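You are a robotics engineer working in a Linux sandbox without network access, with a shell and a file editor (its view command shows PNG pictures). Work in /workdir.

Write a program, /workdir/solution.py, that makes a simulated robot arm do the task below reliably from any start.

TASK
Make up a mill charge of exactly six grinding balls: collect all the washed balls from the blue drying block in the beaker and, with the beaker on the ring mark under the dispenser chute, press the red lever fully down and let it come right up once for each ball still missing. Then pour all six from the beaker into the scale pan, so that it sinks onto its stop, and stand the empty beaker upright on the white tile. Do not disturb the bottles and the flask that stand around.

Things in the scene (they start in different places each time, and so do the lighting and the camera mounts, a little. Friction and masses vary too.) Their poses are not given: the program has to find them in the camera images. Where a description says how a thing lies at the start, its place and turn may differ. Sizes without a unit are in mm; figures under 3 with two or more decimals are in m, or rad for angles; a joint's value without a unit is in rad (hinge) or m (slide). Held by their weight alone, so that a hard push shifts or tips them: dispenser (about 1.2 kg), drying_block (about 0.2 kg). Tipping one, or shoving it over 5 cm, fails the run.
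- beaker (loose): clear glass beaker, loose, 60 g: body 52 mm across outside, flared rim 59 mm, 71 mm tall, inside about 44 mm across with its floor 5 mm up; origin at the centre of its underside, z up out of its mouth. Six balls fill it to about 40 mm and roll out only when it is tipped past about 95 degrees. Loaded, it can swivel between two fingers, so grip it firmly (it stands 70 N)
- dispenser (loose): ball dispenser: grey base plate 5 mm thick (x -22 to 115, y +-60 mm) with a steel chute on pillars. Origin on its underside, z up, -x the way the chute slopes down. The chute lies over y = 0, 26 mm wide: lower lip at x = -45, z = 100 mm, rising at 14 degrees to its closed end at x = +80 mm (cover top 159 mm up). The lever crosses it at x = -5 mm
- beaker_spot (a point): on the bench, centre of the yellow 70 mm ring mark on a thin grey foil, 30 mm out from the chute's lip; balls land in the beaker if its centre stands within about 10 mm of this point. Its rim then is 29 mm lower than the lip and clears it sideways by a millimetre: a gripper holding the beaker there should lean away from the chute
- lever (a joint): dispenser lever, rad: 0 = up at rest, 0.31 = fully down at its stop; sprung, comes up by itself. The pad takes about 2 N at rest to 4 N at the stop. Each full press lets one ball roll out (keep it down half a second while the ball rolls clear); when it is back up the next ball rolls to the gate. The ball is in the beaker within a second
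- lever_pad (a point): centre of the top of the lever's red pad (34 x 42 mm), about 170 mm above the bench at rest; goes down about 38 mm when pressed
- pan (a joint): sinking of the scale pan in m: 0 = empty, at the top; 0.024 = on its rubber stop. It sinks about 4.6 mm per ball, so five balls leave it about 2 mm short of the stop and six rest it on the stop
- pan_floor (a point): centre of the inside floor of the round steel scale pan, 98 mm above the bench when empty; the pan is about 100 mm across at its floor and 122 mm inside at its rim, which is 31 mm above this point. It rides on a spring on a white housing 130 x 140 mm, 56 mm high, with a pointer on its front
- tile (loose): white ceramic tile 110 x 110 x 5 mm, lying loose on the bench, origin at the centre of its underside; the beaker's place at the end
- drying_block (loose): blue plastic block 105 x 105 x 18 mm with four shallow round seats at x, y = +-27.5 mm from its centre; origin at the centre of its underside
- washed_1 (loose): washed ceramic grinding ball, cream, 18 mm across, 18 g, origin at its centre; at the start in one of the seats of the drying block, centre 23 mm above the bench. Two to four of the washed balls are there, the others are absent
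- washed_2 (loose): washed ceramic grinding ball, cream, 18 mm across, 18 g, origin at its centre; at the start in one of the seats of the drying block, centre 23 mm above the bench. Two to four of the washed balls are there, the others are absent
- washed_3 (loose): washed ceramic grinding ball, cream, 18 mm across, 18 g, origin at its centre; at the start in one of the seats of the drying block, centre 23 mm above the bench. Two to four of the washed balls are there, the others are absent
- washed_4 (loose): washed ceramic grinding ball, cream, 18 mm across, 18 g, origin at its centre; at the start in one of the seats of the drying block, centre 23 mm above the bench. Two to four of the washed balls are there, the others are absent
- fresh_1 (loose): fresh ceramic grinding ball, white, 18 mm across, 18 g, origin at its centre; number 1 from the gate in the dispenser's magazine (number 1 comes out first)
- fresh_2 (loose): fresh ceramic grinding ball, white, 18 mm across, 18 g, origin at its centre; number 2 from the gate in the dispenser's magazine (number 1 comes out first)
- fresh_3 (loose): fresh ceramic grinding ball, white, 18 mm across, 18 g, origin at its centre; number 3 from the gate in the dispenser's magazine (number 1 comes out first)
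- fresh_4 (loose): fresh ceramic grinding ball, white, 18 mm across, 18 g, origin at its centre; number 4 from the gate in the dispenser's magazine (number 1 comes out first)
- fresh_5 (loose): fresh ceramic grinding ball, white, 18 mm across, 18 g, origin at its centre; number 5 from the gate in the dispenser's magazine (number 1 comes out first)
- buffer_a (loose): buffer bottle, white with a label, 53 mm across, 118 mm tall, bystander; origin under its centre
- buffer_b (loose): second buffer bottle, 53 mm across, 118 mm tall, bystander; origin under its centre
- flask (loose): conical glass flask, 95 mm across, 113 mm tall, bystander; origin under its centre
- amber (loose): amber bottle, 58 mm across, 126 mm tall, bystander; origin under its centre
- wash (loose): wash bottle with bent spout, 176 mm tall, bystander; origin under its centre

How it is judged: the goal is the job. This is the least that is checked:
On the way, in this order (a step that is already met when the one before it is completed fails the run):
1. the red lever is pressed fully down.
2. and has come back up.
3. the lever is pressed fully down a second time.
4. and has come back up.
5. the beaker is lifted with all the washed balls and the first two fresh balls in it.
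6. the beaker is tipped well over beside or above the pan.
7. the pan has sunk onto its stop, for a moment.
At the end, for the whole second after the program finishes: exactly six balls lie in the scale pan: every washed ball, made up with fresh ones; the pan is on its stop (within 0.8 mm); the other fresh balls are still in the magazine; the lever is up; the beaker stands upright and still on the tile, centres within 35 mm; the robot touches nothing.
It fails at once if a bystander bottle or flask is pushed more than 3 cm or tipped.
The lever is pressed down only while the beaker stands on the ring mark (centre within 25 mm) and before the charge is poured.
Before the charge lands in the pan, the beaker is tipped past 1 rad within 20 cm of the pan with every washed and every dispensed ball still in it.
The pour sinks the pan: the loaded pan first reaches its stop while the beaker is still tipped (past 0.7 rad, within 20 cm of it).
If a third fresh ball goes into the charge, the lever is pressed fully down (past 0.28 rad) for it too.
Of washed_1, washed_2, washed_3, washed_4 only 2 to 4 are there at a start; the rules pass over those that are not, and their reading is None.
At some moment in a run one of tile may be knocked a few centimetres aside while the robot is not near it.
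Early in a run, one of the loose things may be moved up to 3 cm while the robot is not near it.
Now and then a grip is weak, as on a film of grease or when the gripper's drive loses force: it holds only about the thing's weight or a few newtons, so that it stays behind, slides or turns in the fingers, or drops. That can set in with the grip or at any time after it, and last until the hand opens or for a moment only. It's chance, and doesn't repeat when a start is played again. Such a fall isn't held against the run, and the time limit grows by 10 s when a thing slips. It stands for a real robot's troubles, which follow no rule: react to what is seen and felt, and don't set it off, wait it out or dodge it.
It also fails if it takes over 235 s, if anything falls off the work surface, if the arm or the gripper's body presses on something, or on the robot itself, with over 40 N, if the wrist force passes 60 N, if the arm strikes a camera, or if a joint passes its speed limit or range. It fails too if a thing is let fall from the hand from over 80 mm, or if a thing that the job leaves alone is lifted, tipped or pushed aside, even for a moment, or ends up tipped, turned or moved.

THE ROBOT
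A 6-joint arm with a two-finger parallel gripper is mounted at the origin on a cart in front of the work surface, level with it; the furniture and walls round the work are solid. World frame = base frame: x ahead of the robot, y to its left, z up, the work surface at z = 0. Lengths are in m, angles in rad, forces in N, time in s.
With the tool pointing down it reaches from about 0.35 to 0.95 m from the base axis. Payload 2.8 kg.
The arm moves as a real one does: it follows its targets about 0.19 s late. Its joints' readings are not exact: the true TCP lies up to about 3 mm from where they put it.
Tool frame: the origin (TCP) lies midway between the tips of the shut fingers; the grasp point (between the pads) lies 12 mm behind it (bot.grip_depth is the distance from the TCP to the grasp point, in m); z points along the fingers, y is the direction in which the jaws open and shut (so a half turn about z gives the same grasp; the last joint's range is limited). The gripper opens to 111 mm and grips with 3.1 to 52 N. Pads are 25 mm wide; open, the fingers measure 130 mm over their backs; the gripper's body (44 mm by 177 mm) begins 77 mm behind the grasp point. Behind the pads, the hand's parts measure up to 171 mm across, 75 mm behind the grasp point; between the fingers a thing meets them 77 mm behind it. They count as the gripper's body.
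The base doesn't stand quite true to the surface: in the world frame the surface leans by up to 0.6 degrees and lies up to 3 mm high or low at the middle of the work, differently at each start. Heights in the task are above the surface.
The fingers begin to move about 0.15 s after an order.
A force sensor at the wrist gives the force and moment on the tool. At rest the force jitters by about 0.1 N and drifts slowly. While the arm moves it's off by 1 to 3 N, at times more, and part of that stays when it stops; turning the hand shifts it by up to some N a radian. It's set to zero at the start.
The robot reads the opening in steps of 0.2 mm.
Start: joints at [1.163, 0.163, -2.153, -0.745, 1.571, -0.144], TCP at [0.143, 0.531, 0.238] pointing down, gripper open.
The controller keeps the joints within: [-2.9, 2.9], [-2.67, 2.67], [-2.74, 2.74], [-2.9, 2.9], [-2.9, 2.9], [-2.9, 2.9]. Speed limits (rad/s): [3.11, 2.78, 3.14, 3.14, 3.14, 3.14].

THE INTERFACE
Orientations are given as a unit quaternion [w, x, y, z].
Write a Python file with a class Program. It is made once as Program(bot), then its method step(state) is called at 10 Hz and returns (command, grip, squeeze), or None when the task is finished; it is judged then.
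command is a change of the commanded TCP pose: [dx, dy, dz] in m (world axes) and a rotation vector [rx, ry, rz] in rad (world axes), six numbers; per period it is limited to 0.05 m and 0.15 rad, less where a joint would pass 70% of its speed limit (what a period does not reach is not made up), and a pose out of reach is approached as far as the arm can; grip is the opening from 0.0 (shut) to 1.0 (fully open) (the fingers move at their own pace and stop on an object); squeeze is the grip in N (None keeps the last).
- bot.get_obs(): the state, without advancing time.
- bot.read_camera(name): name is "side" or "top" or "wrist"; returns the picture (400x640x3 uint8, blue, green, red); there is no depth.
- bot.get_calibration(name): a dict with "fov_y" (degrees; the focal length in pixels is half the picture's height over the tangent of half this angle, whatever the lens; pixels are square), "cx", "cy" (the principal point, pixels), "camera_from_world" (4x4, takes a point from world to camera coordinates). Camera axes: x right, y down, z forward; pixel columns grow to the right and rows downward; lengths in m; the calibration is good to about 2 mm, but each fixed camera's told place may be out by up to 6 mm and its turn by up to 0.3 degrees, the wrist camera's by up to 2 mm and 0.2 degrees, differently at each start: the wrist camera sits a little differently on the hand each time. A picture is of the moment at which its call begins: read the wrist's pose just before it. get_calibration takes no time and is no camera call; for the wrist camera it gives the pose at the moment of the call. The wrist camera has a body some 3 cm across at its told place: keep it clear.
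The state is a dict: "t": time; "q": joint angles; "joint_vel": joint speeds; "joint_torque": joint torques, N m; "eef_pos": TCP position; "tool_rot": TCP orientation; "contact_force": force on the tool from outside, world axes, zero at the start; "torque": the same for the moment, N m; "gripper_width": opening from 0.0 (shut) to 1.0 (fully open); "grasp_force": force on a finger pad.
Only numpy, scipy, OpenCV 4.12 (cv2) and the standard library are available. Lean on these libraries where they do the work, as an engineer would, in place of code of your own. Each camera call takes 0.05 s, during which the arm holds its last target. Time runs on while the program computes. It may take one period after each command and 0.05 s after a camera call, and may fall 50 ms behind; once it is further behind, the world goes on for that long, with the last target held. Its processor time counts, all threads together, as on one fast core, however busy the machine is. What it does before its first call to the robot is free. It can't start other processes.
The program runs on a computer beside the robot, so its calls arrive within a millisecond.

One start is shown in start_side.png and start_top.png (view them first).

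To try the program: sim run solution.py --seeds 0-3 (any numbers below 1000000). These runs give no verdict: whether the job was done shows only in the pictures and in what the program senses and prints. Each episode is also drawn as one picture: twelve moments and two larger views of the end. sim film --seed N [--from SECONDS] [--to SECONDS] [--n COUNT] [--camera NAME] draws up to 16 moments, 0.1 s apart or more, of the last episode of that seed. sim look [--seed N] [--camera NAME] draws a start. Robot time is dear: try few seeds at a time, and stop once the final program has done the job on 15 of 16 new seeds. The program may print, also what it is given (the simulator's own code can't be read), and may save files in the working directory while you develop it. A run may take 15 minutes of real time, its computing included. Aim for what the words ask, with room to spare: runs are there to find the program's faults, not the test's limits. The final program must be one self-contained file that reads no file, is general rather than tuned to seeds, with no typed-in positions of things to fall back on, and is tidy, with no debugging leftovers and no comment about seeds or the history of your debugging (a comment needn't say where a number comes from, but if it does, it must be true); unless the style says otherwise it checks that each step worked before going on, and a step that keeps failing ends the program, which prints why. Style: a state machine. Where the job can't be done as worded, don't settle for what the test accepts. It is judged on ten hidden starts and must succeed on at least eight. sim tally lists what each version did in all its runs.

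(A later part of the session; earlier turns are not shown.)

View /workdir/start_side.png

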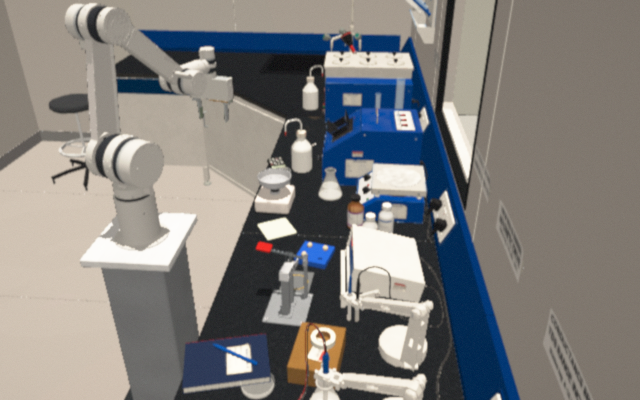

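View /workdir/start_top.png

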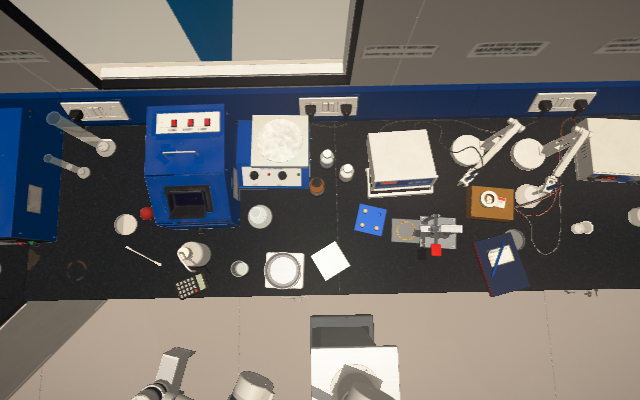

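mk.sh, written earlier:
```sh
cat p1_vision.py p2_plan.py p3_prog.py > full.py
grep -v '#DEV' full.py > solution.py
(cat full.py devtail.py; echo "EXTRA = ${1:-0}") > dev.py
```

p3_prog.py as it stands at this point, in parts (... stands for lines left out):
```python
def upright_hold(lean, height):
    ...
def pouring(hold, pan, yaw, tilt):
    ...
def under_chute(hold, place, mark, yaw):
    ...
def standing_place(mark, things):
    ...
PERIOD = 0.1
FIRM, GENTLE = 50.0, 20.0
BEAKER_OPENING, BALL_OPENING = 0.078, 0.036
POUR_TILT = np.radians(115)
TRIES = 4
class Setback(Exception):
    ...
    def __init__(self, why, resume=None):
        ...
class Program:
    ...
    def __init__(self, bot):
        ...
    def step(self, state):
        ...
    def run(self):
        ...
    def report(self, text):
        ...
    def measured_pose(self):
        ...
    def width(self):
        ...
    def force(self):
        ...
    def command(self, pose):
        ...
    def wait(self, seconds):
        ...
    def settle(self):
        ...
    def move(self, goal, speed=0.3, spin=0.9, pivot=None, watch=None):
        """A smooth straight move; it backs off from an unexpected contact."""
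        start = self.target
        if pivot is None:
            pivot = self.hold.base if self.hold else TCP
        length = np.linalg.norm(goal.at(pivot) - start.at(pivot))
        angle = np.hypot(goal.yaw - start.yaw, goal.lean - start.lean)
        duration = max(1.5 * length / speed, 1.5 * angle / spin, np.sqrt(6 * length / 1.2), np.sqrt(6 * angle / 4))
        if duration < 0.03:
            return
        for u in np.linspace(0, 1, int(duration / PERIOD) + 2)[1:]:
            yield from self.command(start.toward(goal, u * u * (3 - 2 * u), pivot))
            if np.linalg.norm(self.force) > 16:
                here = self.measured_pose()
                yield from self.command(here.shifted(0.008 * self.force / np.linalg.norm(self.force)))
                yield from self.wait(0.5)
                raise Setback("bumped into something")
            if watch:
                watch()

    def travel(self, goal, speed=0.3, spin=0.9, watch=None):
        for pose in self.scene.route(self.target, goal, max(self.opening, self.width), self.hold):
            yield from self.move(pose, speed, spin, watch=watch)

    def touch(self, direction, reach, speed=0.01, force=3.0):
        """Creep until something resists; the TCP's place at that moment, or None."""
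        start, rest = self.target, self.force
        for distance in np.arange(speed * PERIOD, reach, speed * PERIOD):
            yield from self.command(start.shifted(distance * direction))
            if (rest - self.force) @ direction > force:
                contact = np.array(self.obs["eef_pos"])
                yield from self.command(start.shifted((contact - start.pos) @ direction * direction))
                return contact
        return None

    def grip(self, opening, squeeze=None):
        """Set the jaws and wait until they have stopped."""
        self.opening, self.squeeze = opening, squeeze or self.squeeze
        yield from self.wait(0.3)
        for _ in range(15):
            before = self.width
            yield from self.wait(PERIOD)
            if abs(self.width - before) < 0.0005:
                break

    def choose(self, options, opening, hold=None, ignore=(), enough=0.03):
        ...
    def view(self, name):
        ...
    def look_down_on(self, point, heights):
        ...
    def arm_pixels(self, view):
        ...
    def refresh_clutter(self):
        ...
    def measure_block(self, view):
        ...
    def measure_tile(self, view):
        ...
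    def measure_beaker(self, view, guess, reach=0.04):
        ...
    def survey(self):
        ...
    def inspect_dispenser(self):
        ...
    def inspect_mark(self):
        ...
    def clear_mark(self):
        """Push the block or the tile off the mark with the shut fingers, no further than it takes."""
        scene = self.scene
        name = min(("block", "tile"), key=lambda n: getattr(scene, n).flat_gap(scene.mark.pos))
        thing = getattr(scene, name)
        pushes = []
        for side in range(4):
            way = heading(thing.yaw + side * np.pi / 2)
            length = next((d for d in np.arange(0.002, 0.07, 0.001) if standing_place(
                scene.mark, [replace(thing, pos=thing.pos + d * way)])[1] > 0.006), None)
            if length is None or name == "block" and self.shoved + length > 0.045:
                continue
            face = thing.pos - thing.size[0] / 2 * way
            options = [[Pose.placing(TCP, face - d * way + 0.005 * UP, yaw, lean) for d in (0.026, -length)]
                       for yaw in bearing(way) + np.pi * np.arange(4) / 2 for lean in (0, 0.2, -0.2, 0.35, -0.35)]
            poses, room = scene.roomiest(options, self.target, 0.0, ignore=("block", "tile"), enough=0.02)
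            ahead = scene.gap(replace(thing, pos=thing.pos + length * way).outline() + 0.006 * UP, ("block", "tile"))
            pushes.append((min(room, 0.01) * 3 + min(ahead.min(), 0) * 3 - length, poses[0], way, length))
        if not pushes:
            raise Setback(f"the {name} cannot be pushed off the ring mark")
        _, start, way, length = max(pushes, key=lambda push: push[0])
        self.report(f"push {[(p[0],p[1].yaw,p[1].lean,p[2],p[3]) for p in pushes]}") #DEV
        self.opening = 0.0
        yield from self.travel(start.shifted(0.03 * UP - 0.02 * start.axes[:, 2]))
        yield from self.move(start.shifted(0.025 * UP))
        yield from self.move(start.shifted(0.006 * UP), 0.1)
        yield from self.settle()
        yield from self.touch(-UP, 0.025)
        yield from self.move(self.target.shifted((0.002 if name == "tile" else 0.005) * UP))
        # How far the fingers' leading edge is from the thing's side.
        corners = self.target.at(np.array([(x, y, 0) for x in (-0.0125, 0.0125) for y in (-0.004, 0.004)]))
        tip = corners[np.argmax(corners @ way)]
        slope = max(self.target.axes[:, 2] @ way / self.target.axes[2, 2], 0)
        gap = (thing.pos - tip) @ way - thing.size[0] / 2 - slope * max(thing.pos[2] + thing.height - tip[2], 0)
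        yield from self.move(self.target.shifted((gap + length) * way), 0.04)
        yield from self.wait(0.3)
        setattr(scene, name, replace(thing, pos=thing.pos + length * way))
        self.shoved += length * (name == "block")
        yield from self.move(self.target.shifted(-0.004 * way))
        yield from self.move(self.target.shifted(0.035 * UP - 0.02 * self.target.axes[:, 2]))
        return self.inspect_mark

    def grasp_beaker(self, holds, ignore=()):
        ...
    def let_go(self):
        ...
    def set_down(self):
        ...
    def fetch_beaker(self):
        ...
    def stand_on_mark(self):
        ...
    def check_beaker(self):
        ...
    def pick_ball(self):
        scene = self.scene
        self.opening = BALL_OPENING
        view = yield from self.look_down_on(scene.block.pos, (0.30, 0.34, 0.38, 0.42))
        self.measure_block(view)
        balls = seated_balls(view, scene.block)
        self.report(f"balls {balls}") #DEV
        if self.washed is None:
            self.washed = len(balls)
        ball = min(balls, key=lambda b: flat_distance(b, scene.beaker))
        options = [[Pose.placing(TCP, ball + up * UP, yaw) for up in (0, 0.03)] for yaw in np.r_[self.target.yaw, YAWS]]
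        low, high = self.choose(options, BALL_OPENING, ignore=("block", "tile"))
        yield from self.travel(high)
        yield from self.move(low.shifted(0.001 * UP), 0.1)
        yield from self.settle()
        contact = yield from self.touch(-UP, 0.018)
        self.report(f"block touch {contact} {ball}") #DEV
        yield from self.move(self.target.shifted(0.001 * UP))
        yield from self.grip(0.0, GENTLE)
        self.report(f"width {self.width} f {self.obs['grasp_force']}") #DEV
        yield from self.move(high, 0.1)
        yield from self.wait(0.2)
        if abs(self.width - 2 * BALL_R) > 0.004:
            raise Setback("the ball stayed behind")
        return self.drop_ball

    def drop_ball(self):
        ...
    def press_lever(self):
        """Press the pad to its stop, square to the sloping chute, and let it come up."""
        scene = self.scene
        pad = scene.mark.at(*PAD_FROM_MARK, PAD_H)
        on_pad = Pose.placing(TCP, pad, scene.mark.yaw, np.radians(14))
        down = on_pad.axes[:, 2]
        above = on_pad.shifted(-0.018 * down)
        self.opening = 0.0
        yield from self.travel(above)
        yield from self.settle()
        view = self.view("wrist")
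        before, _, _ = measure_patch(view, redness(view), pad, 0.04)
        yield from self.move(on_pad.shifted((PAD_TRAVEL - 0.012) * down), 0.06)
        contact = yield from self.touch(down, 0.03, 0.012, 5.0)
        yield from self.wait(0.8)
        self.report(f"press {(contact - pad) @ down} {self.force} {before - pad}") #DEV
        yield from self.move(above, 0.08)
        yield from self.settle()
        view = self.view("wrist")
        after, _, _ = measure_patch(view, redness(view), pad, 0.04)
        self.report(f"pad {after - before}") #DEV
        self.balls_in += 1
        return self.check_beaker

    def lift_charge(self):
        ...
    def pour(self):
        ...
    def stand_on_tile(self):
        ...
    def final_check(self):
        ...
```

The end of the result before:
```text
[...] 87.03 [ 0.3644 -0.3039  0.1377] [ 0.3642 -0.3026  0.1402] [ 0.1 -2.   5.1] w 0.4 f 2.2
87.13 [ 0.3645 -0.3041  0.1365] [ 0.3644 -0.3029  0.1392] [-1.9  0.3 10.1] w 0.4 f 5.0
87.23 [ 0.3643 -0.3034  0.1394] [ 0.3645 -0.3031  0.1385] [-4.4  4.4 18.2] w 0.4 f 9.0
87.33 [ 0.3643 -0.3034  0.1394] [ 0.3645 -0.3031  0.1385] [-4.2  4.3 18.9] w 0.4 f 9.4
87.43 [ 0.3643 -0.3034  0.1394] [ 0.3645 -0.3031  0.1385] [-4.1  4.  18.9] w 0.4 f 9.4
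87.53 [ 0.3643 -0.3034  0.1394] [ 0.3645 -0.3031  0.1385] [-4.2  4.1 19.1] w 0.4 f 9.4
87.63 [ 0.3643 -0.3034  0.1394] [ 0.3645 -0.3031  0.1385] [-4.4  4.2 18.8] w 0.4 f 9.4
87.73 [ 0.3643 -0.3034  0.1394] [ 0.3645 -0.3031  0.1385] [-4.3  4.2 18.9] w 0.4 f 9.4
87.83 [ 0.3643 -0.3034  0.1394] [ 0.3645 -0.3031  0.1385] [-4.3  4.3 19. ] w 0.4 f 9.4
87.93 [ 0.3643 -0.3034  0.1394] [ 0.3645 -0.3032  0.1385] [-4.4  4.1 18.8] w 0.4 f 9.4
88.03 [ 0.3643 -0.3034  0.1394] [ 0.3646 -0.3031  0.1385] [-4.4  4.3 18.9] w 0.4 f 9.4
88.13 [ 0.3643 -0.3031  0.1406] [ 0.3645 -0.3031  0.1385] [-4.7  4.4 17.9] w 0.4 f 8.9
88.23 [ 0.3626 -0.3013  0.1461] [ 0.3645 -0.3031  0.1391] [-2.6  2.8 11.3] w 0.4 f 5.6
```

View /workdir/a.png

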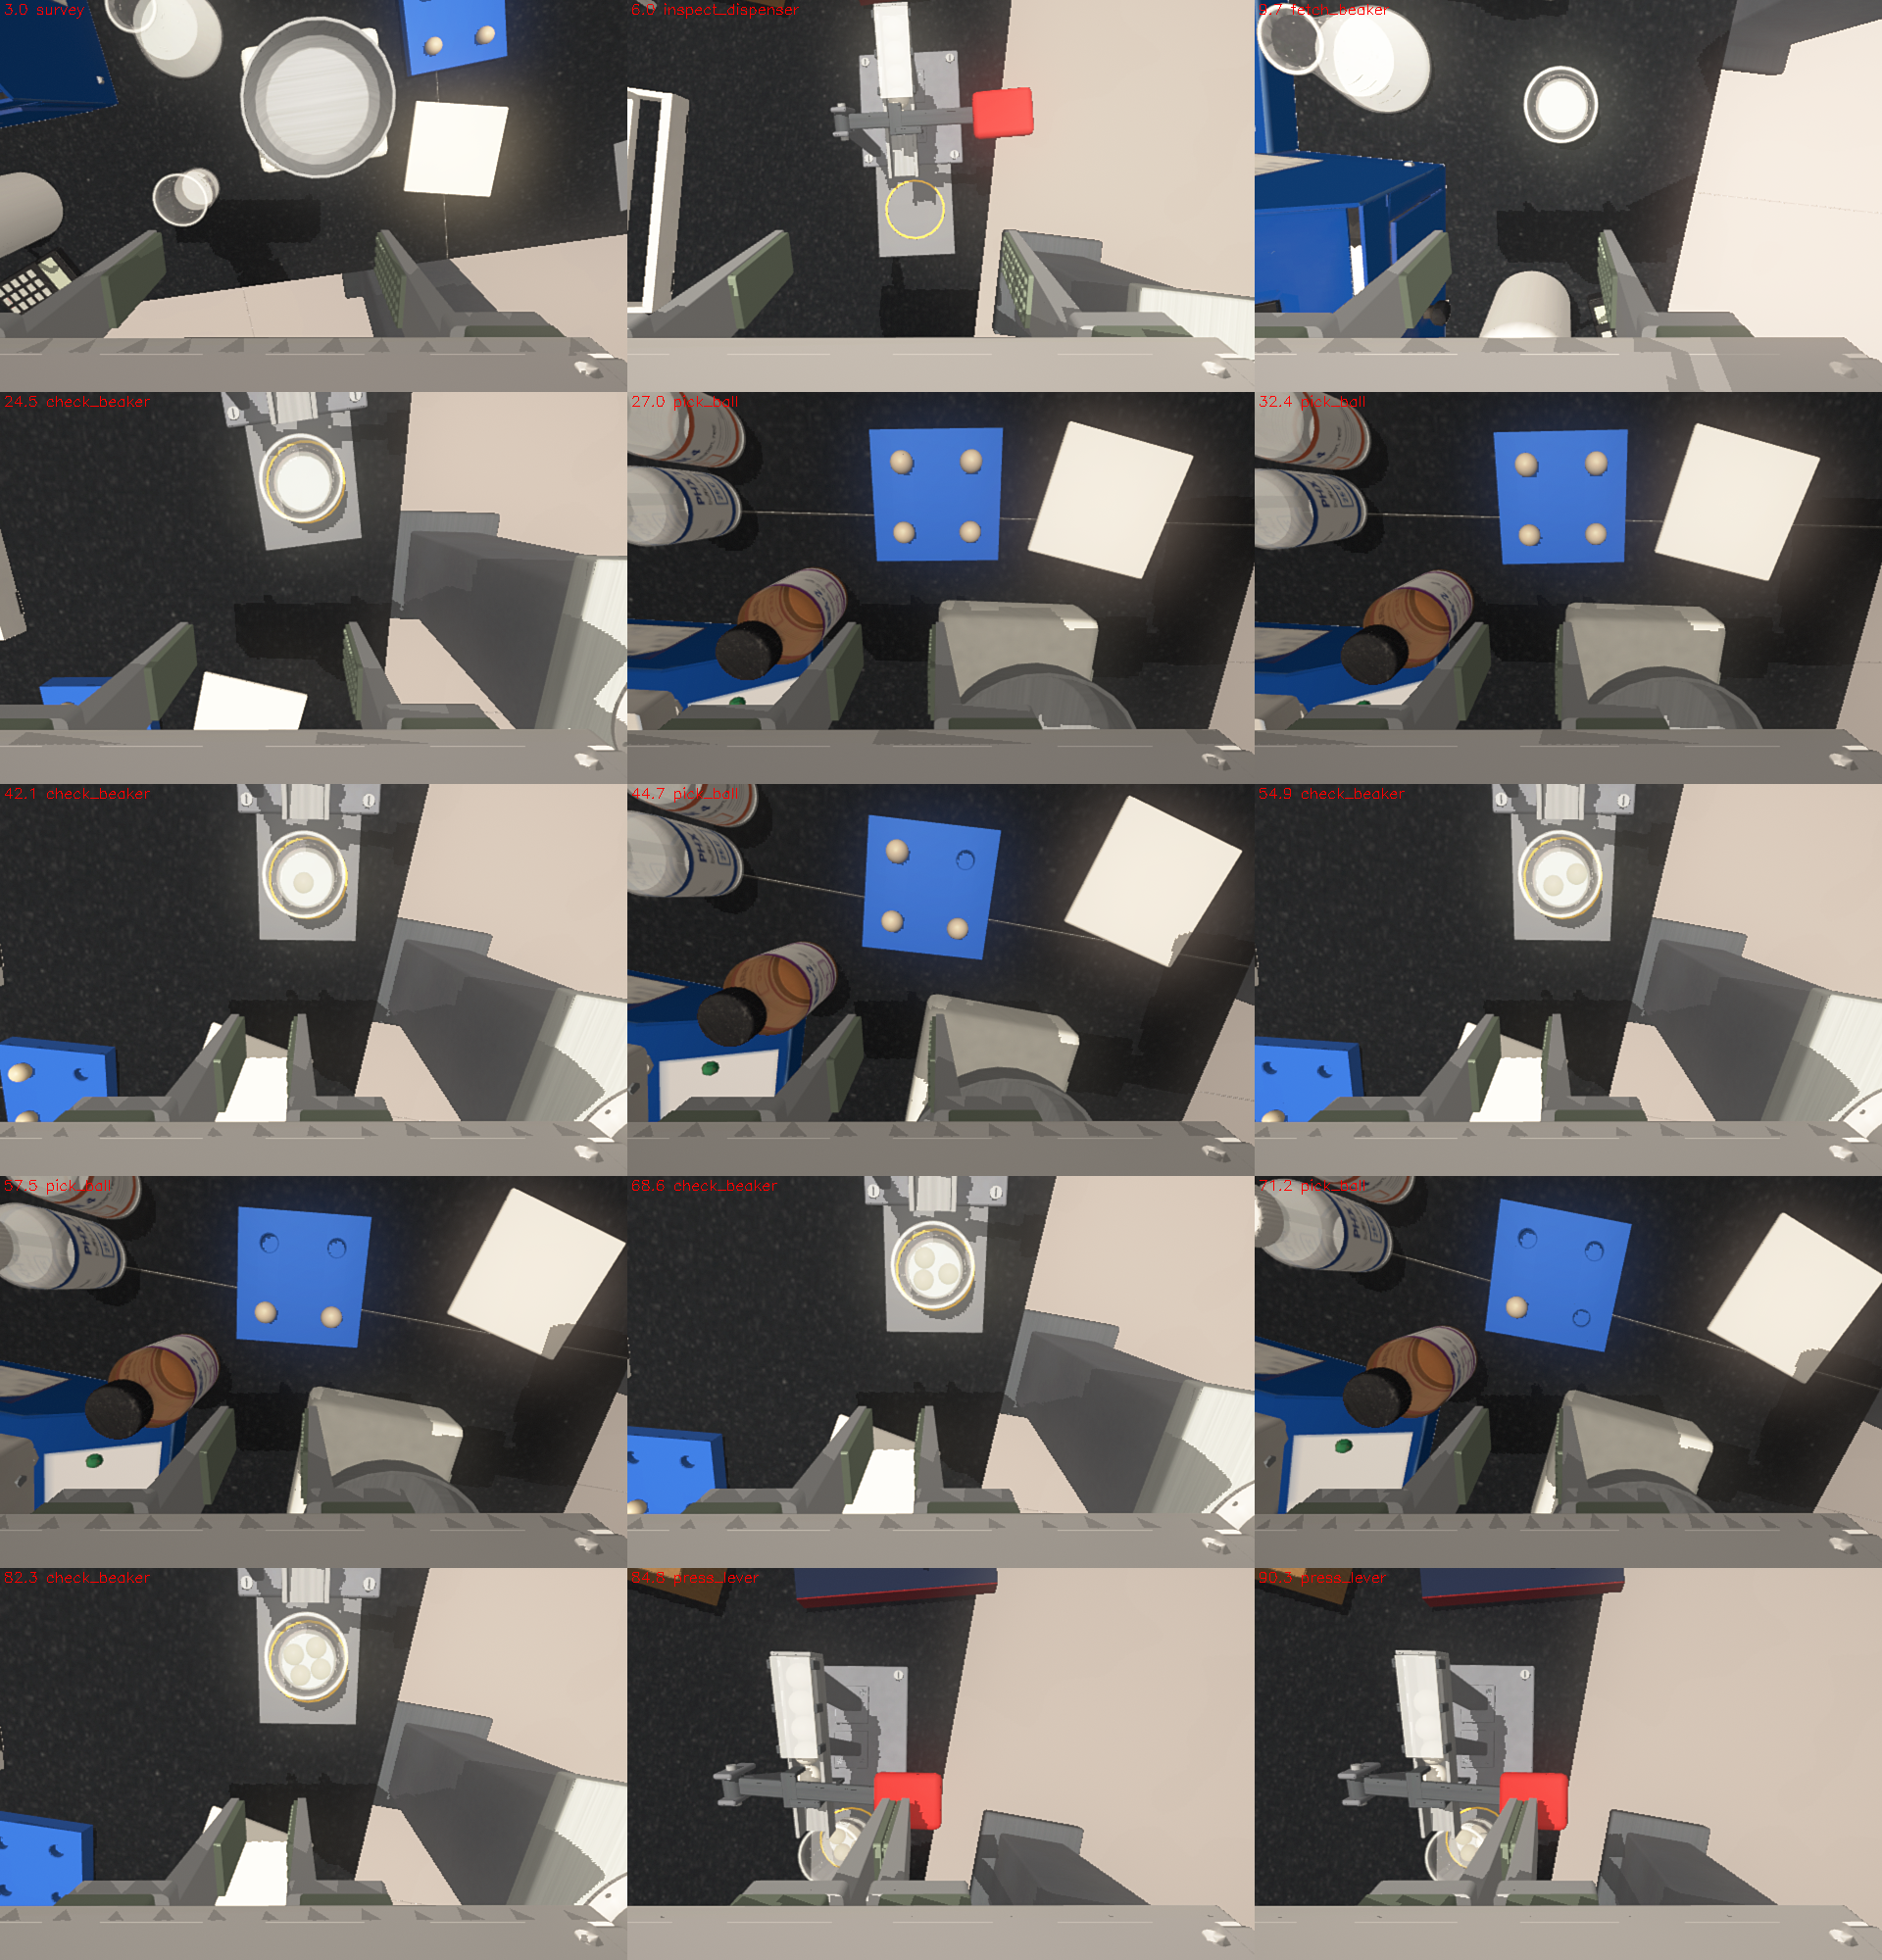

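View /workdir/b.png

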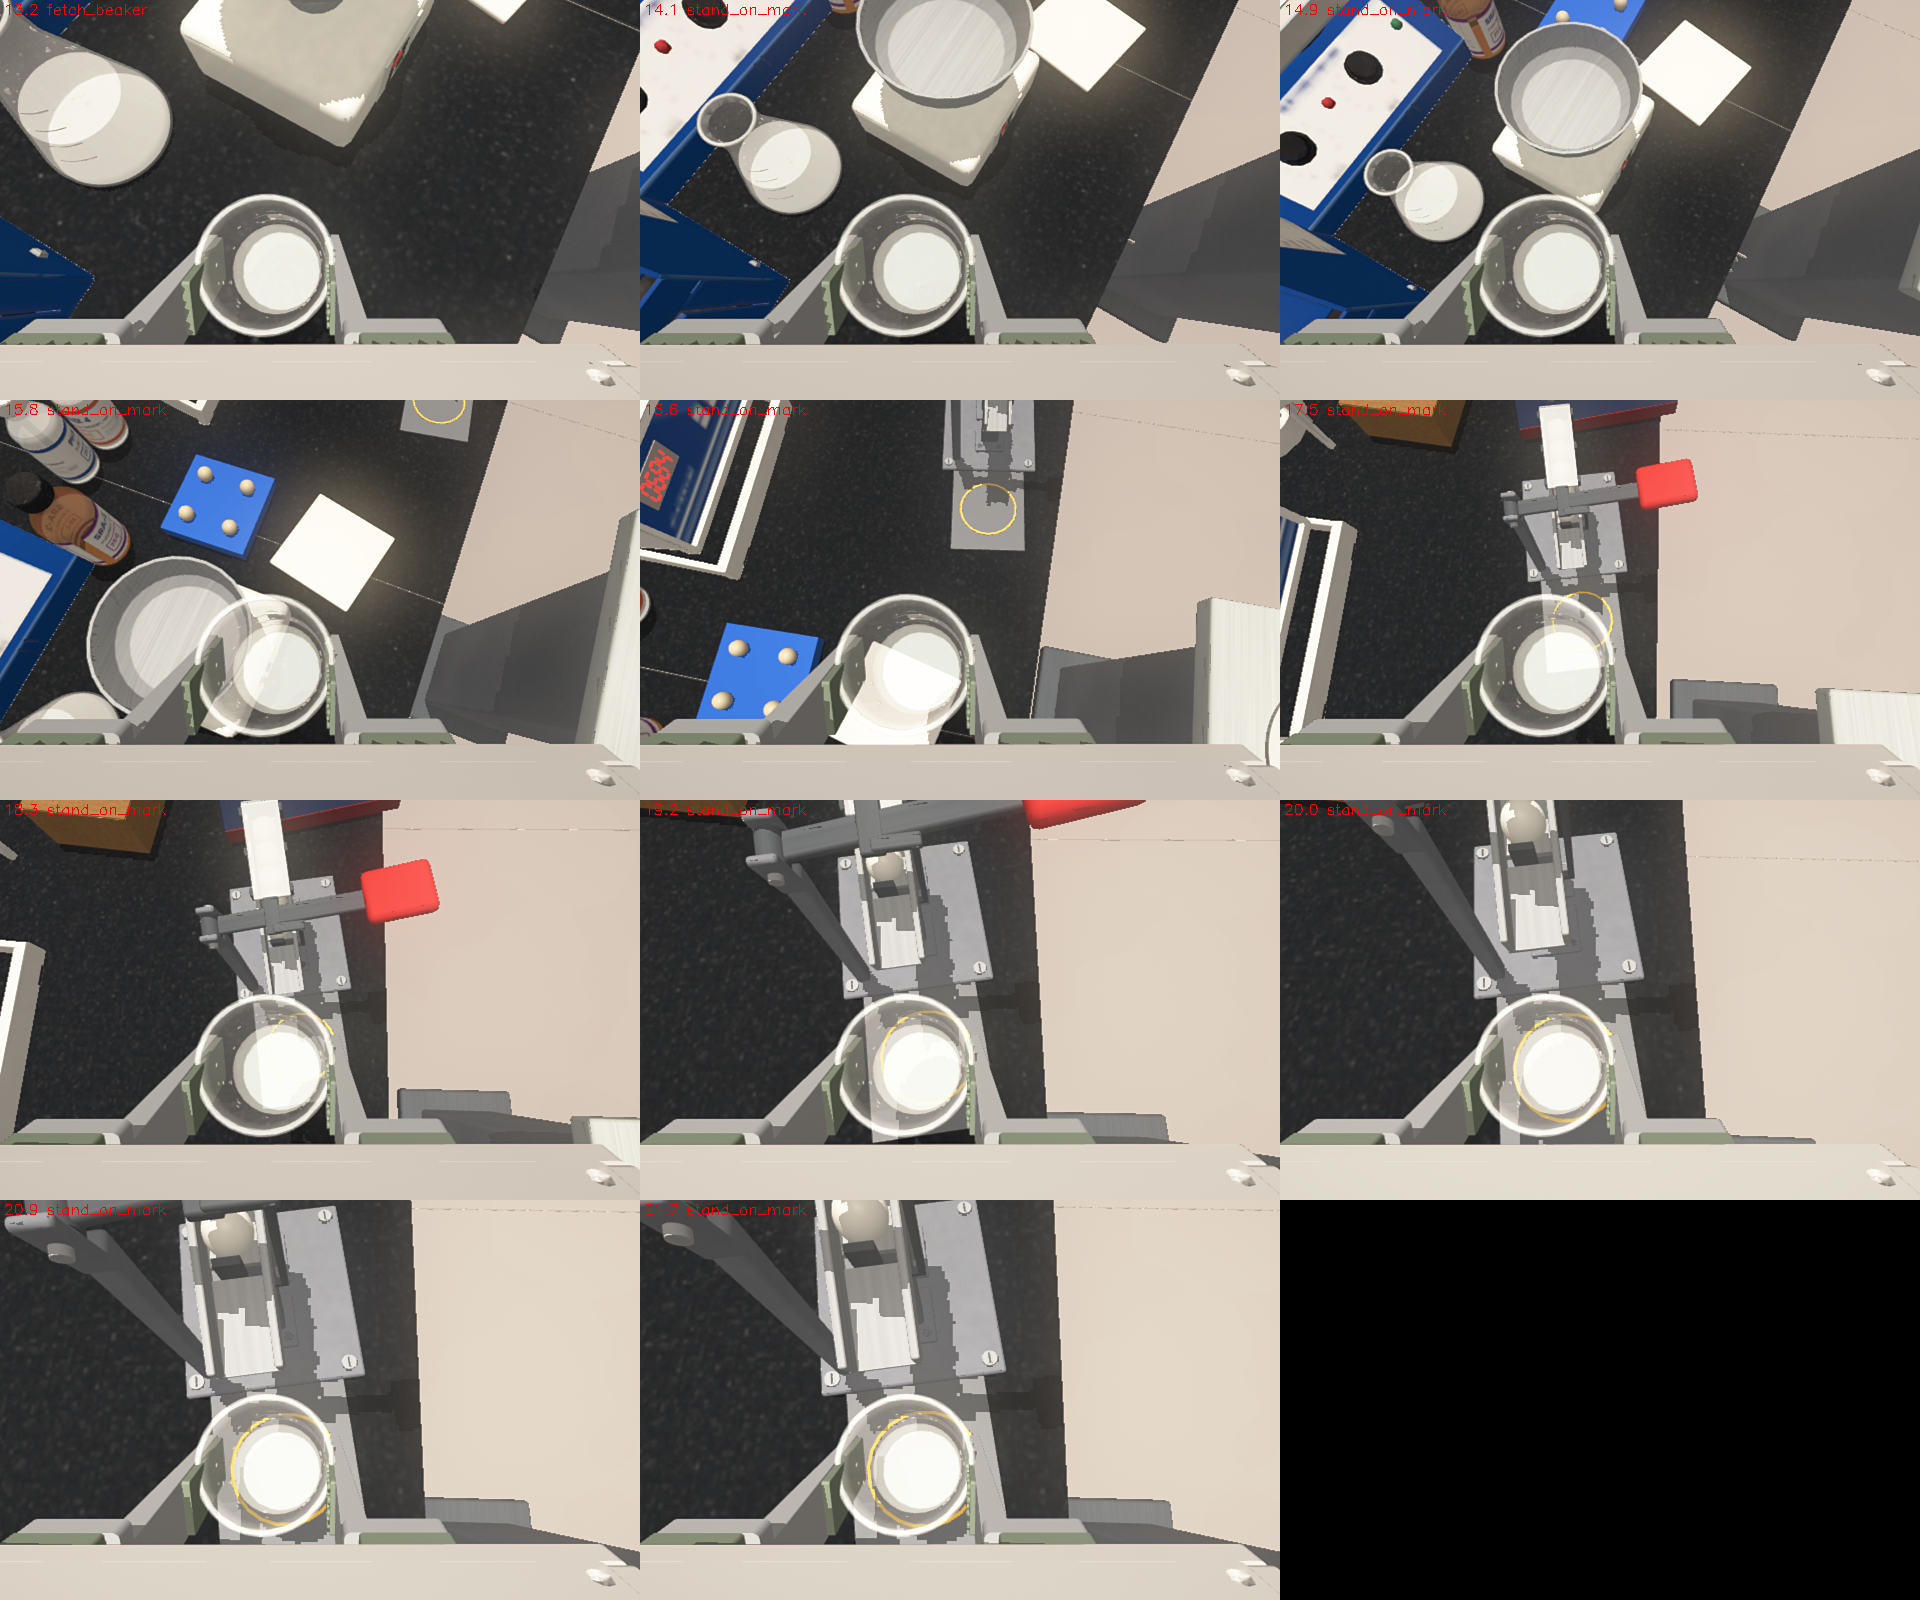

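```bash
cd /workdir; python3 - <<'E'
s=open('p3_prog.py').read()
a=s.index("    def touch(");b=s.index("    def grip(")
s=s[:a]+'''    def touch(self, direction, reach, speed=0.008, keep=1.0):
        """Creep until something resists, then ease off to a light force. Returns the TCP's place, or None."""
        start, rest = self.target, self.force
        for distance in np.arange(speed * PERIOD, reach, speed * PERIOD):
            yield from self.command(start.shifted(distance * direction))
            if (rest - self.force) @ direction > 3.0:
                break
        else:
            return None
        contact = np.array(self.obs["eef_pos"])
        touching = start.shifted((contact - start.pos) @ direction * direction)
        for back in np.arange(0.001, 0.006, 0.0005):
            yield from self.command(touching.shifted(-back * direction))
            if (rest - self.force) @ direction < keep:
                break
        yield from self.command(touching)
        return contact

'''+s[b:]
s=s.replace('''            if np.linalg.norm(self.force) > 16:''','''            if np.linalg.norm(self.force) > max(16, pressing + 5):''').replace('''        start = self.target
        if pivot is None''','''        start, pressing = self.target, np.linalg.norm(self.force)
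        if pivot is None''')
s=s.replace("yield from self.move(self.target.shifted(0.001 * UP))","yield from self.move(self.target.shifted(0.0015 * UP))\n        yield from self.wait(0.2)")
s=s.replace("contact = yield from self.touch(down, 0.03, 0.012, 5.0)","yield from self.wait(0.3)\n        contact = yield from self.touch(down, 0.025, keep=8.0)").replace("PAD_TRAVEL - 0.012","PAD_TRAVEL - 0.010")
open('p3_prog.py','w').write(s)
E
sh mk.sh 1; time sim run dev.py --seeds 2-4
```

```text
seed 2: ran (127.52 s, 0.47 s of it while the program computed)
  peaks (forces smoothed over 0.04 s; joint_speed as a share of its limit): {'wrist_N': 15.32, 'joint_speed': 0.33}
  printed:
       0.0 s  survey
       2.9 s  pan [0.5388 0.2383 0.125 ] 0.9166666666666666 [0.544 0.237 0.   ]
       2.9 s  inspect_dispenser
       6.4 s  ring [ 0.4744 -0.2326 -0.0013] 1.0 pad [ 0.3889 -0.287   0.1687] [0.0256 0.0404] 0.10135667093918709
       6.4 s  inspect_mark
       7.9 s  block [ 0.546  -0.1185  0.018 ] [0.1044 0.1049]
       7.9 s  place room 0.043711079084213886
       7.9 s  fetch_beaker
      11.1 s  beaker [0.4845 0.3994 0.0701] 1.0
      11.1 s  grasp room 0.041862475454807285
      11.1 s  grasp room 0.037143002033233646
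      14.3 s  width 0.05283804073540014 f 49.96146650402807
      14.9 s  stand_on_mark
      14.9 s  room 17 yaw -1.54 lean 0.30
      24.5 s  down [ 0.4765 -0.2334  0.0007]
      25.9 s  check_beaker
      27.0 s  beaker [ 0.4779 -0.2326  0.0677] 1.0
      27.0 s  off [ 0.0035  0.     -0.001 ]
      27.0 s  pick_ball
      28.3 s  block [ 0.5456 -0.1183  0.0169] [0.1046 0.1051]
      28.3 s  balls [array([ 0.5691, -0.1491,  0.0215]), array([ 0.5149, -0.1425,  0.0215]), array([ 0.5757, -0.0949,  0.0215]), array([ 0.5219, -0.0884,  0.0215])]
      28.3 s  room 34 yaw -1.54 lean 0.00
      32.0 s  block touch [ 0.5152 -0.1422  0.0151] [ 0.5149 -0.1425  0.0215]
      32.8 s  width 0.016580975126171592 f 19.99997165054083
      33.6 s  drop_ball
      33.6 s  room 19 yaw -1.69 lean 0.20
      36.4 s  check_beaker
      37.6 s  beaker [ 0.4783 -0.2326  0.0678] 1.0
      37.6 s  off [ 0.0039 -0.     -0.001 ]
      37.6 s  pick_ball
      38.9 s  block [ 0.5468 -0.1185  0.0165] [0.1042 0.1052]
      38.9 s  balls [array([ 0.571 , -0.1493,  0.0207]), array([ 0.5773, -0.0951,  0.0207]), array([ 0.5228, -0.0885,  0.0207])]
      38.9 s  room 38 yaw -1.69 lean 0.00
      42.6 s  block touch [ 0.5713 -0.1488  0.015 ] [ 0.571  -0.1493  0.0207]
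      43.4 s  width 0.016580975126171592 f 19.99999612569809
      44.2 s  drop_ball
      44.2 s  room 19 yaw -1.69 lean 0.20
      47.2 s  check_beaker
      48.4 s  beaker [ 0.4791 -0.2332  0.0676] 1.0
      48.4 s  off [ 0.0047 -0.0006 -0.0012]
      48.4 s  pick_ball
      49.8 s  block [ 0.5488 -0.1194  0.0157] [0.1051 0.1051]
      49.8 s  balls [array([ 0.578 , -0.0978,  0.021 ]), array([ 0.5248, -0.0908,  0.021 ])]
      49.8 s  room 31 yaw -1.83 lean 0.00
      53.2 s  block touch [ 0.5253 -0.0903  0.0155] [ 0.5248 -0.0908  0.021 ]
      54.0 s  width 0.016580975126171592 f 19.9999862909317
      54.8 s  drop_ball
      54.8 s  room 18 yaw -1.69 lean 0.20
      58.0 s  check_beaker
      59.2 s  beaker [ 0.4795 -0.2331  0.0678] 1.0
      59.2 s  off [ 0.005  -0.0005 -0.0009]
      59.2 s  pick_ball
      60.6 s  block [ 0.5506 -0.12    0.016 ] [0.105 0.105]
      60.6 s  balls [array([ 0.5801, -0.0991,  0.021 ])]
      60.6 s  room 37 yaw -1.05 lean 0.00
      65.8 s  block touch [ 0.5804 -0.0988  0.0153] [ 0.5801 -0.0991  0.021 ]
      66.6 s  width 0.016580975126171592 f 19.999932199716568
      67.4 s  drop_ball
      67.4 s  room 18 yaw -1.69 lean 0.20
      70.7 s  check_beaker
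      71.9 s  beaker [ 0.4798 -0.2327  0.0677] 1.0
      71.9 s  off [ 0.0053 -0.0002 -0.0011]
      71.9 s  press_lever
      78.5 s  press 0.0366872395169614 [-0.4389  1.5174  5.4839] [-0.0044  0.0007  0.    ]
      80.0 s  pad [-0.0004 -0.0014  0.    ]
      80.0 s  check_beaker
      82.5 s  beaker [ 0.4792 -0.2313  0.0678] 1.0
      82.5 s  off [ 0.0047  0.0013 -0.0009]
      82.5 s  press_lever
      89.0 s  press 0.036186472808105594 [0.682  0.8294 6.1751] [-0.0049 -0.0008  0.    ]
      90.5 s  pad [-0.0007 -0.001   0.    ]
      90.5 s  check_beaker
      93.0 s  beaker [ 0.4795 -0.23    0.0677] 1.0
      93.0 s  off [ 0.005   0.0026 -0.001 ]
      93.0 s  lift_charge
      93.0 s  grasp room 0.015812202394008636
      93.0 s  grasp room 0.02020517974405598
      96.7 s  width 0.050627244051910596 f 49.93398947336031
      98.4 s  pour
      98.4 s  room 36 yaw -1.57 lean 0.84
     115.5 s  stand_on_tile
     115.5 s  room -12 yaw -1.57 lean 0.84
     120.7 s  down [0.5106 0.0683 0.0065]
     122.0 s  final_check
     124.5 s  beaker [0.5107 0.068  0.0741] 0.7638888888888888
     124.5 s  tile [0.5475 0.041  0.    ] 0.6112878322601318
     126.1 s  (array([0.5417, 0.241 , 0.1017]), np.float64(0.7916666666666666))
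     126.1 s  done
seed 3: ran (137.65 s, 0.5 s of it while the program computed)
  peaks (forces smoothed over 0.04 s; joint_speed as a share of its limit): {'wrist_N': 17.38, 'joint_speed': 0.38}
  printed:
       0.0 s  survey
       2.5 s  pan [0.4445 0.2911 0.1219] 0.8611111111111112 [0.445 0.285 0.   ]
       2.5 s  inspect_dispenser
       6.1 s  ring [ 0.5046 -0.1494 -0.0005] 1.0 pad [ 0.4281 -0.2133  0.1695] [0.0411 0.0331] 0.09973257613959491
       6.1 s  inspect_mark
       7.5 s  tile [ 0.426  -0.0695  0.    ] 0.6845445036888123
       7.5 s  place room 0.008528667264547703
       7.5 s  fetch_beaker
      11.2 s  beaker [0.5165 0.49   0.0679] 1.0
      11.2 s  grasp room 0.019124978110194205
      11.2 s  grasp room 0.018719556629657744
      14.2 s  width 0.053059120403749105 f 49.99998910934664
      14.8 s  stand_on_mark
      14.8 s  room 17 yaw -1.26 lean 0.30
      24.2 s  down [ 0.5055 -0.1493 -0.0014]
      25.4 s  check_beaker
      26.6 s  beaker [ 0.5053 -0.1484  0.0678] 0.9861111111111112
      26.6 s  off [ 0.0006  0.001  -0.0017]
      26.6 s  pick_ball
      28.1 s  block [0.5673 0.0515 0.018 ] [0.1044 0.1041]
      28.1 s  balls [array([0.5416, 0.0226, 0.021 ]), array([0.5382, 0.0807, 0.021 ]), array([0.5962, 0.026 , 0.021 ]), array([0.5928, 0.0806, 0.021 ])]
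      28.1 s  room 92 yaw -1.26 lean 0.00
      31.7 s  block touch [0.5423 0.0229 0.0142] [0.5416 0.0226 0.021 ]
      32.5 s  width 0.016580975126171592 f 19.99997355043888
      33.3 s  drop_ball
      33.3 s  room 19 yaw -1.56 lean 0.20
      36.7 s  check_beaker
      38.0 s  beaker [ 0.5058 -0.1485  0.0677] 1.0
      38.0 s  off [ 0.0011  0.0008 -0.0018]
      38.0 s  pick_ball
      39.5 s  block [0.5699 0.0516 0.016 ] [0.1058 0.1051]
      39.5 s  balls [array([0.5402, 0.0771, 0.0222]), array([0.5993, 0.027 , 0.0222]), array([0.5945, 0.0818, 0.0222])]
      39.5 s  room 63 yaw -1.56 lean 0.00
      43.3 s  block touch [0.5999 0.0274 0.0145] [0.5993 0.027  0.0222]
      44.1 s  width 0.016580975126171592 f 20.000057257711887
      44.9 s  drop_ball
      44.9 s  room 19 yaw -1.56 lean 0.20
      48.4 s  check_beaker
      49.7 s  beaker [ 0.5064 -0.149   0.0675] 1.0
      49.7 s  off [ 0.0018  0.0004 -0.002 ]
      49.7 s  pick_ball
      51.3 s  block [0.5719 0.0512 0.0172] [0.1054 0.1045]
      51.3 s  balls [array([0.5415, 0.0761, 0.0221]), array([0.5962, 0.0815, 0.0221])]
      51.3 s  room 87 yaw -1.56 lean 0.00
      54.9 s  block touch [0.5421 0.0765 0.0144] [0.5415 0.0761 0.0221]
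      55.7 s  width 0.016580975126171592 f 20.000000707805157
      56.5 s  pick_ball: the ball stayed behind
      56.5 s  pick_ball
      57.8 s  block [0.5738 0.051  0.0171] [0.1052 0.1048]
      57.8 s  balls [array([0.5443, 0.0765, 0.0222]), array([0.5986, 0.0811, 0.0222])]
      57.8 s  room 84 yaw -1.56 lean 0.00
      61.5 s  block touch [0.5449 0.0769 0.0144] [0.5443 0.0765 0.0222]
      62.3 s  width 0.016580975126171592 f 19.99998863786459
      63.1 s  drop_ball
      63.1 s  room 19 yaw -1.56 lean 0.20
      66.8 s  check_beaker
      68.1 s  beaker [ 0.5066 -0.1492  0.0676] 1.0
      68.1 s  off [ 0.002   0.0002 -0.0019]
      68.1 s  pick_ball
      69.7 s  block [0.5763 0.0507 0.0172] [0.1052 0.1048]
      69.7 s  balls [array([0.6016, 0.0797, 0.0222])]
      69.7 s  room 30 yaw -1.57 lean 0.00
      73.4 s  block touch [0.6025 0.08   0.0147] [0.6016 0.0797 0.0222]
      74.2 s  width 0.016580975126171592 f 20.00005044043064
      75.0 s  drop_ball
      75.0 s  room 18 yaw -1.56 lean 0.20
      78.8 s  check_beaker
      80.1 s  beaker [ 0.5066 -0.1495  0.0676] 0.9722222222222222
      80.1 s  off [ 0.0019 -0.0001 -0.0019]
      80.1 s  press_lever
      87.1 s  press 0.03907994912779684 [ 2.6026 -0.0791  4.8746] [-0.0035 -0.0073  0.    ]
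      88.6 s  pad [-0.0002 -0.0005  0.    ]
      88.6 s  check_beaker
      91.1 s  beaker [ 0.5069 -0.148   0.0676] 0.9722222222222222
      91.1 s  off [ 0.0022  0.0013 -0.0019]
      91.1 s  press_lever
      97.9 s  press 0.03851884867778461 [0.97   1.4022 5.7055] [-0.0037 -0.008   0.    ]
      99.4 s  pad [-0.001  -0.0005  0.    ]
      99.4 s  check_beaker
     101.9 s  beaker [ 0.5071 -0.1473  0.0679] 0.9722222222222222
     101.9 s  off [ 0.0025  0.0021 -0.0016]
     101.9 s  lift_charge
     101.9 s  grasp room 0.02233547772808087
     101.9 s  grasp room 0.022229415001723766
     105.4 s  width 0.050627244051910596 f 49.18462444982275
     107.1 s  pour
     107.1 s  room 58 yaw -1.57 lean 0.84
     124.1 s  stand_on_tile
     124.1 s  room 30 yaw -2.09 lean 0.84
     130.6 s  down [ 0.4255 -0.0697  0.0038]
     131.9 s  final_check
     133.8 s  beaker [ 0.4259 -0.0703  0.0714] 0.5277777777777778
     133.8 s  tile [ 0.384  -0.0725  0.    ] 0.6912019848823547
     136.3 s  (array([0.4473, 0.2913, 0.098 ]), np.float64(0.7916666666666666))
     136.3 s  done
seed 4: stopped at 174.73 s: the program stopped with an error, or used up its computing time (174.73 s, 0.38 s of it while the program computed)
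  peaks (forces smoothed over 0.04 s; joint_speed as a share of its limit): {'wrist_N': 45.44, 'joint_speed': 0.59}
  printed:
    Traceback (most recent call last):
      File "/workdir/dev.py", line 1052, in step
        pickle.dump((s.log, s.shots, s.msgs), open('/workdir/d/run_%d.pkl' % (time.time()*1000), 'wb'))
        ~~~~~~~~~~~^^^^^^^^^^^^^^^^^^^^^^^^^^^^^^^^^^^^^^^^^^^^^^^^^^^^^^^^^^^^^^^^^^^^^^^^^^^^^^^^^^^^
    OSError: [Errno 27] File too large
       0.0 s  survey
       3.0 s  pan [0.5371 0.1896 0.1271] 0.875 [0.532 0.192 0.   ]
       3.0 s  inspect_dispenser
       6.5 s  ring [ 0.5648 -0.1712  0.0048] 0.6527777777777778 pad [ 0.4803 -0.2206  0.1748] [0.0335 0.0412] 0.09781316775478024
       6.5 s  inspect_mark
       7.9 s  block [ 0.5926 -0.1051  0.018 ] [0.1057 0.1067]
       7.9 s  place room -0.0056088854033977086
       7.9 s  clear_mark
       7.9 s  push [(np.float64(0.018), np.float64(1.4536875462841885), -0.35, array([0.1168, 0.9932, 0.    ]), np.float64(0.012))]
      20.2 s  inspect_mark
      22.1 s  block [ 0.5913 -0.0951  0.0216] [0.1046 0.1053]
      22.1 s  place room 0.004113940730805846
      22.1 s  fetch_beaker
      24.7 s  beaker [0.5334 0.333  0.0707] 1.0
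      24.7 s  grasp room 0.024441135405133606
      24.7 s  grasp room 0.0278069085464623
      30.5 s  width 0.053059120403749105 f 49.975095426198095
      31.2 s  stand_on_mark
      31.2 s  room 17 yaw -1.42 lean 0.30
      40.1 s  down [ 0.566  -0.1753  0.0039]
      41.3 s  check_beaker
      42.5 s  beaker [ 0.5675 -0.1737  0.0731] 1.0
      42.5 s  off [ 0.0028 -0.0025 -0.0017]
      42.5 s  pick_ball
      43.6 s  block [ 0.5933 -0.0928  0.0215] [0.1045 0.1051]
      43.6 s  balls [array([ 0.6175, -0.1228,  0.0259]), array([ 0.5631, -0.1167,  0.0259]), array([ 0.6236, -0.0684,  0.0259]), array([ 0.5692, -0.0626,  0.0259])]
      43.6 s  room 16 yaw 1.57 lean 0.00
      51.6 s  block touch [ 0.5637 -0.1164  0.0215] [ 0.5631 -0.1167  0.0259]
      52.4 s  width 0.016580975126171592 f 19.999833963811398
      53.1 s  drop_ball
      53.1 s  room 16 yaw 1.42 lean -0.20
      56.8 s  check_beaker
      60.5 s  beaker [ 0.5655 -0.1738  0.0729] 0.9861111111111112
      60.5 s  off [ 0.0008 -0.0026 -0.0019]
      60.5 s  pick_ball
      61.7 s  block [ 0.5927 -0.0928  0.0209] [0.1054 0.1052]
      61.7 s  balls [array([ 0.6174, -0.1225,  0.0267]), array([ 0.6227, -0.0685,  0.0267]), array([ 0.5685, -0.063 ,  0.0267])]
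      61.7 s  room 24 yaw -2.62 lean 0.00
      69.5 s  block touch [ 0.6182 -0.1223  0.0208] [ 0.6174 -0.1225  0.0267]
      70.3 s  width 0.016580975126171592 f 19.99980255961418
      71.1 s  drop_ball
      71.1 s  room 16 yaw -1.72 lean 0.20
      75.5 s  check_beaker
      77.5 s  beaker [ 0.5675 -0.1736  0.0731] 1.0
      77.5 s  off [ 0.0027 -0.0024 -0.0017]
      77.5 s  pick_ball
      78.7 s  block [ 0.5958 -0.0924  0.0217] [0.1043 0.105 ]
      78.7 s  balls [array([ 0.6255, -0.0673,  0.0258]), array([ 0.5712, -0.0625,  0.0258])]
      78.7 s  room 37 yaw -1.72 lean 0.00
      82.0 s  block touch [ 0.5718 -0.062   0.0213] [ 0.5712 -0.0625  0.0258]
      82.8 s  width 0.016580975126171592 f 20.00001512467861
      83.5 s  pick_ball: the ball stayed behind
      83.5 s  pick_ball
      84.8 s  block [ 0.5978 -0.0932  0.0208] [0.1045 0.1054]
      84.8 s  balls [array([ 0.6281, -0.0688,  0.0257]), array([ 0.5738, -0.0626,  0.0257])]
      84.8 s  room 34 yaw -1.72 lean 0.00
      88.1 s  block touch [ 0.5743 -0.0623  0.0213] [ 0.5738 -0.0626  0.0257]
      88.9 s  width 0.016580975126171592 f 20.000047758221626
      89.6 s  pick_ball: the ball stayed behind
      89.6 s  pick_ball
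      90.9 s  block [ 0.5997 -0.0939  0.0207] [0.1047 0.1054]
      90.9 s  balls [array([ 0.6304, -0.0701,  0.0259]), array([ 0.5762, -0.0632,  0.0259])]
      90.9 s  room 32 yaw -1.72 lean 0.00
      94.2 s  block touch [ 0.5766 -0.0629  0.0212] [ 0.5762 -0.0632  0.0259]
      95.0 s  width 0.016580975126171592 f 20.00001322478056
      95.7 s  drop_ball
      95.7 s  room 16 yaw -1.72 lean 0.20
      99.6 s  check_beaker
     101.6 s  beaker [ 0.5671 -0.1732  0.0733] 1.0
     101.6 s  off [ 0.0024 -0.0019 -0.0015]
     101.6 s  pick_ball
     102.8 s  block [ 0.6016 -0.0947  0.0209] [0.1046 0.1054]
     102.8 s  balls [array([ 0.6326, -0.0713,  0.026 ])]
     102.8 s  room 22 yaw -2.88 lean 0.00
     108.1 s  block touch [ 0.6333 -0.0709  0.0207] [ 0.6326 -0.0713  0.026 ]
     108.9 s  width 0.016580975126171592 f 20.000031888484955
     109.7 s  drop_ball
     109.7 s  room 17 yaw -1.72 lean 0.20
     114.7 s  check_beaker
     116.7 s  beaker [ 0.567  -0.1735  0.0733] 1.0
     116.7 s  off [ 0.0022 -0.0023 -0.0015]
     116.7 s  press_lever
     123.1 s  press 0.03447817083490271 [-0.5927  1.2192  5.698 ] [-0.002  -0.0013  0.    ]
     124.5 s  pad [-0.001  -0.0009  0.    ]
     124.5 s  check_beaker
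     127.0 s  beaker [ 0.5667 -0.1731  0.0731] 1.0
     127.0 s  off [ 0.002  -0.0019 -0.0017]
     127.0 s  press_lever
     133.4 s  press 0.03444556441820587 [0.0479 0.9785 6.143 ] [-0.0031 -0.0022  0.    ]
     134.8 s  pad [-0.0009 -0.0007  0.    ]
     134.8 s  check_beaker
     137.3 s  beaker [ 0.5667 -0.1726  0.0732] 0.9722222222222222
     137.3 s  off [ 0.0019 -0.0014 -0.0016]
     137.3 s  lift_charge
     137.3 s  grasp room 0.020809262181910385
     137.3 s  grasp room 0.02158640369712919
     141.1 s  width 0.050406164383561644 f 49.97335189287696
     142.8 s  pour
     142.8 s  room 66 yaw -1.57 lean 0.84
     159.2 s  stand_on_tile
     159.2 s  room 29 yaw 1.31 lean 0.84
     162.2 s  stand_on_tile: bumped into something
     162.2 s  stand_on_tile
     162.2 s  room 29 yaw 1.31 lean 0.84
     164.4 s  stand_on_tile: bumped into something
     164.4 s  stand_on_tile
     164.4 s  room 29 yaw 1.31 lean 0.84
     169.5 s  down [0.4538 0.0287 0.0093]
     170.8 s  final_check
     173.1 s  beaker [0.3878 0.0677 0.0771] 0.1388888888888889
     173.1 s  tile [0.4525 0.0235 0.    ] 0.9346146583557129
     174.7 s  (array([0.5362, 0.1877, 0.1031]), np.float64(0.9166666666666666))
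     174.7 s  done
seed 2 drawn, picture: /workdir/pics/film_6_2.png
seed 3 drawn, picture: /workdir/pics/film_6_3.png
seed 4 drawn, picture: /workdir/pics/film_6_4.png
3 run

real	4m34.275s
user	0m0.031s
sys	0m0.000s
```

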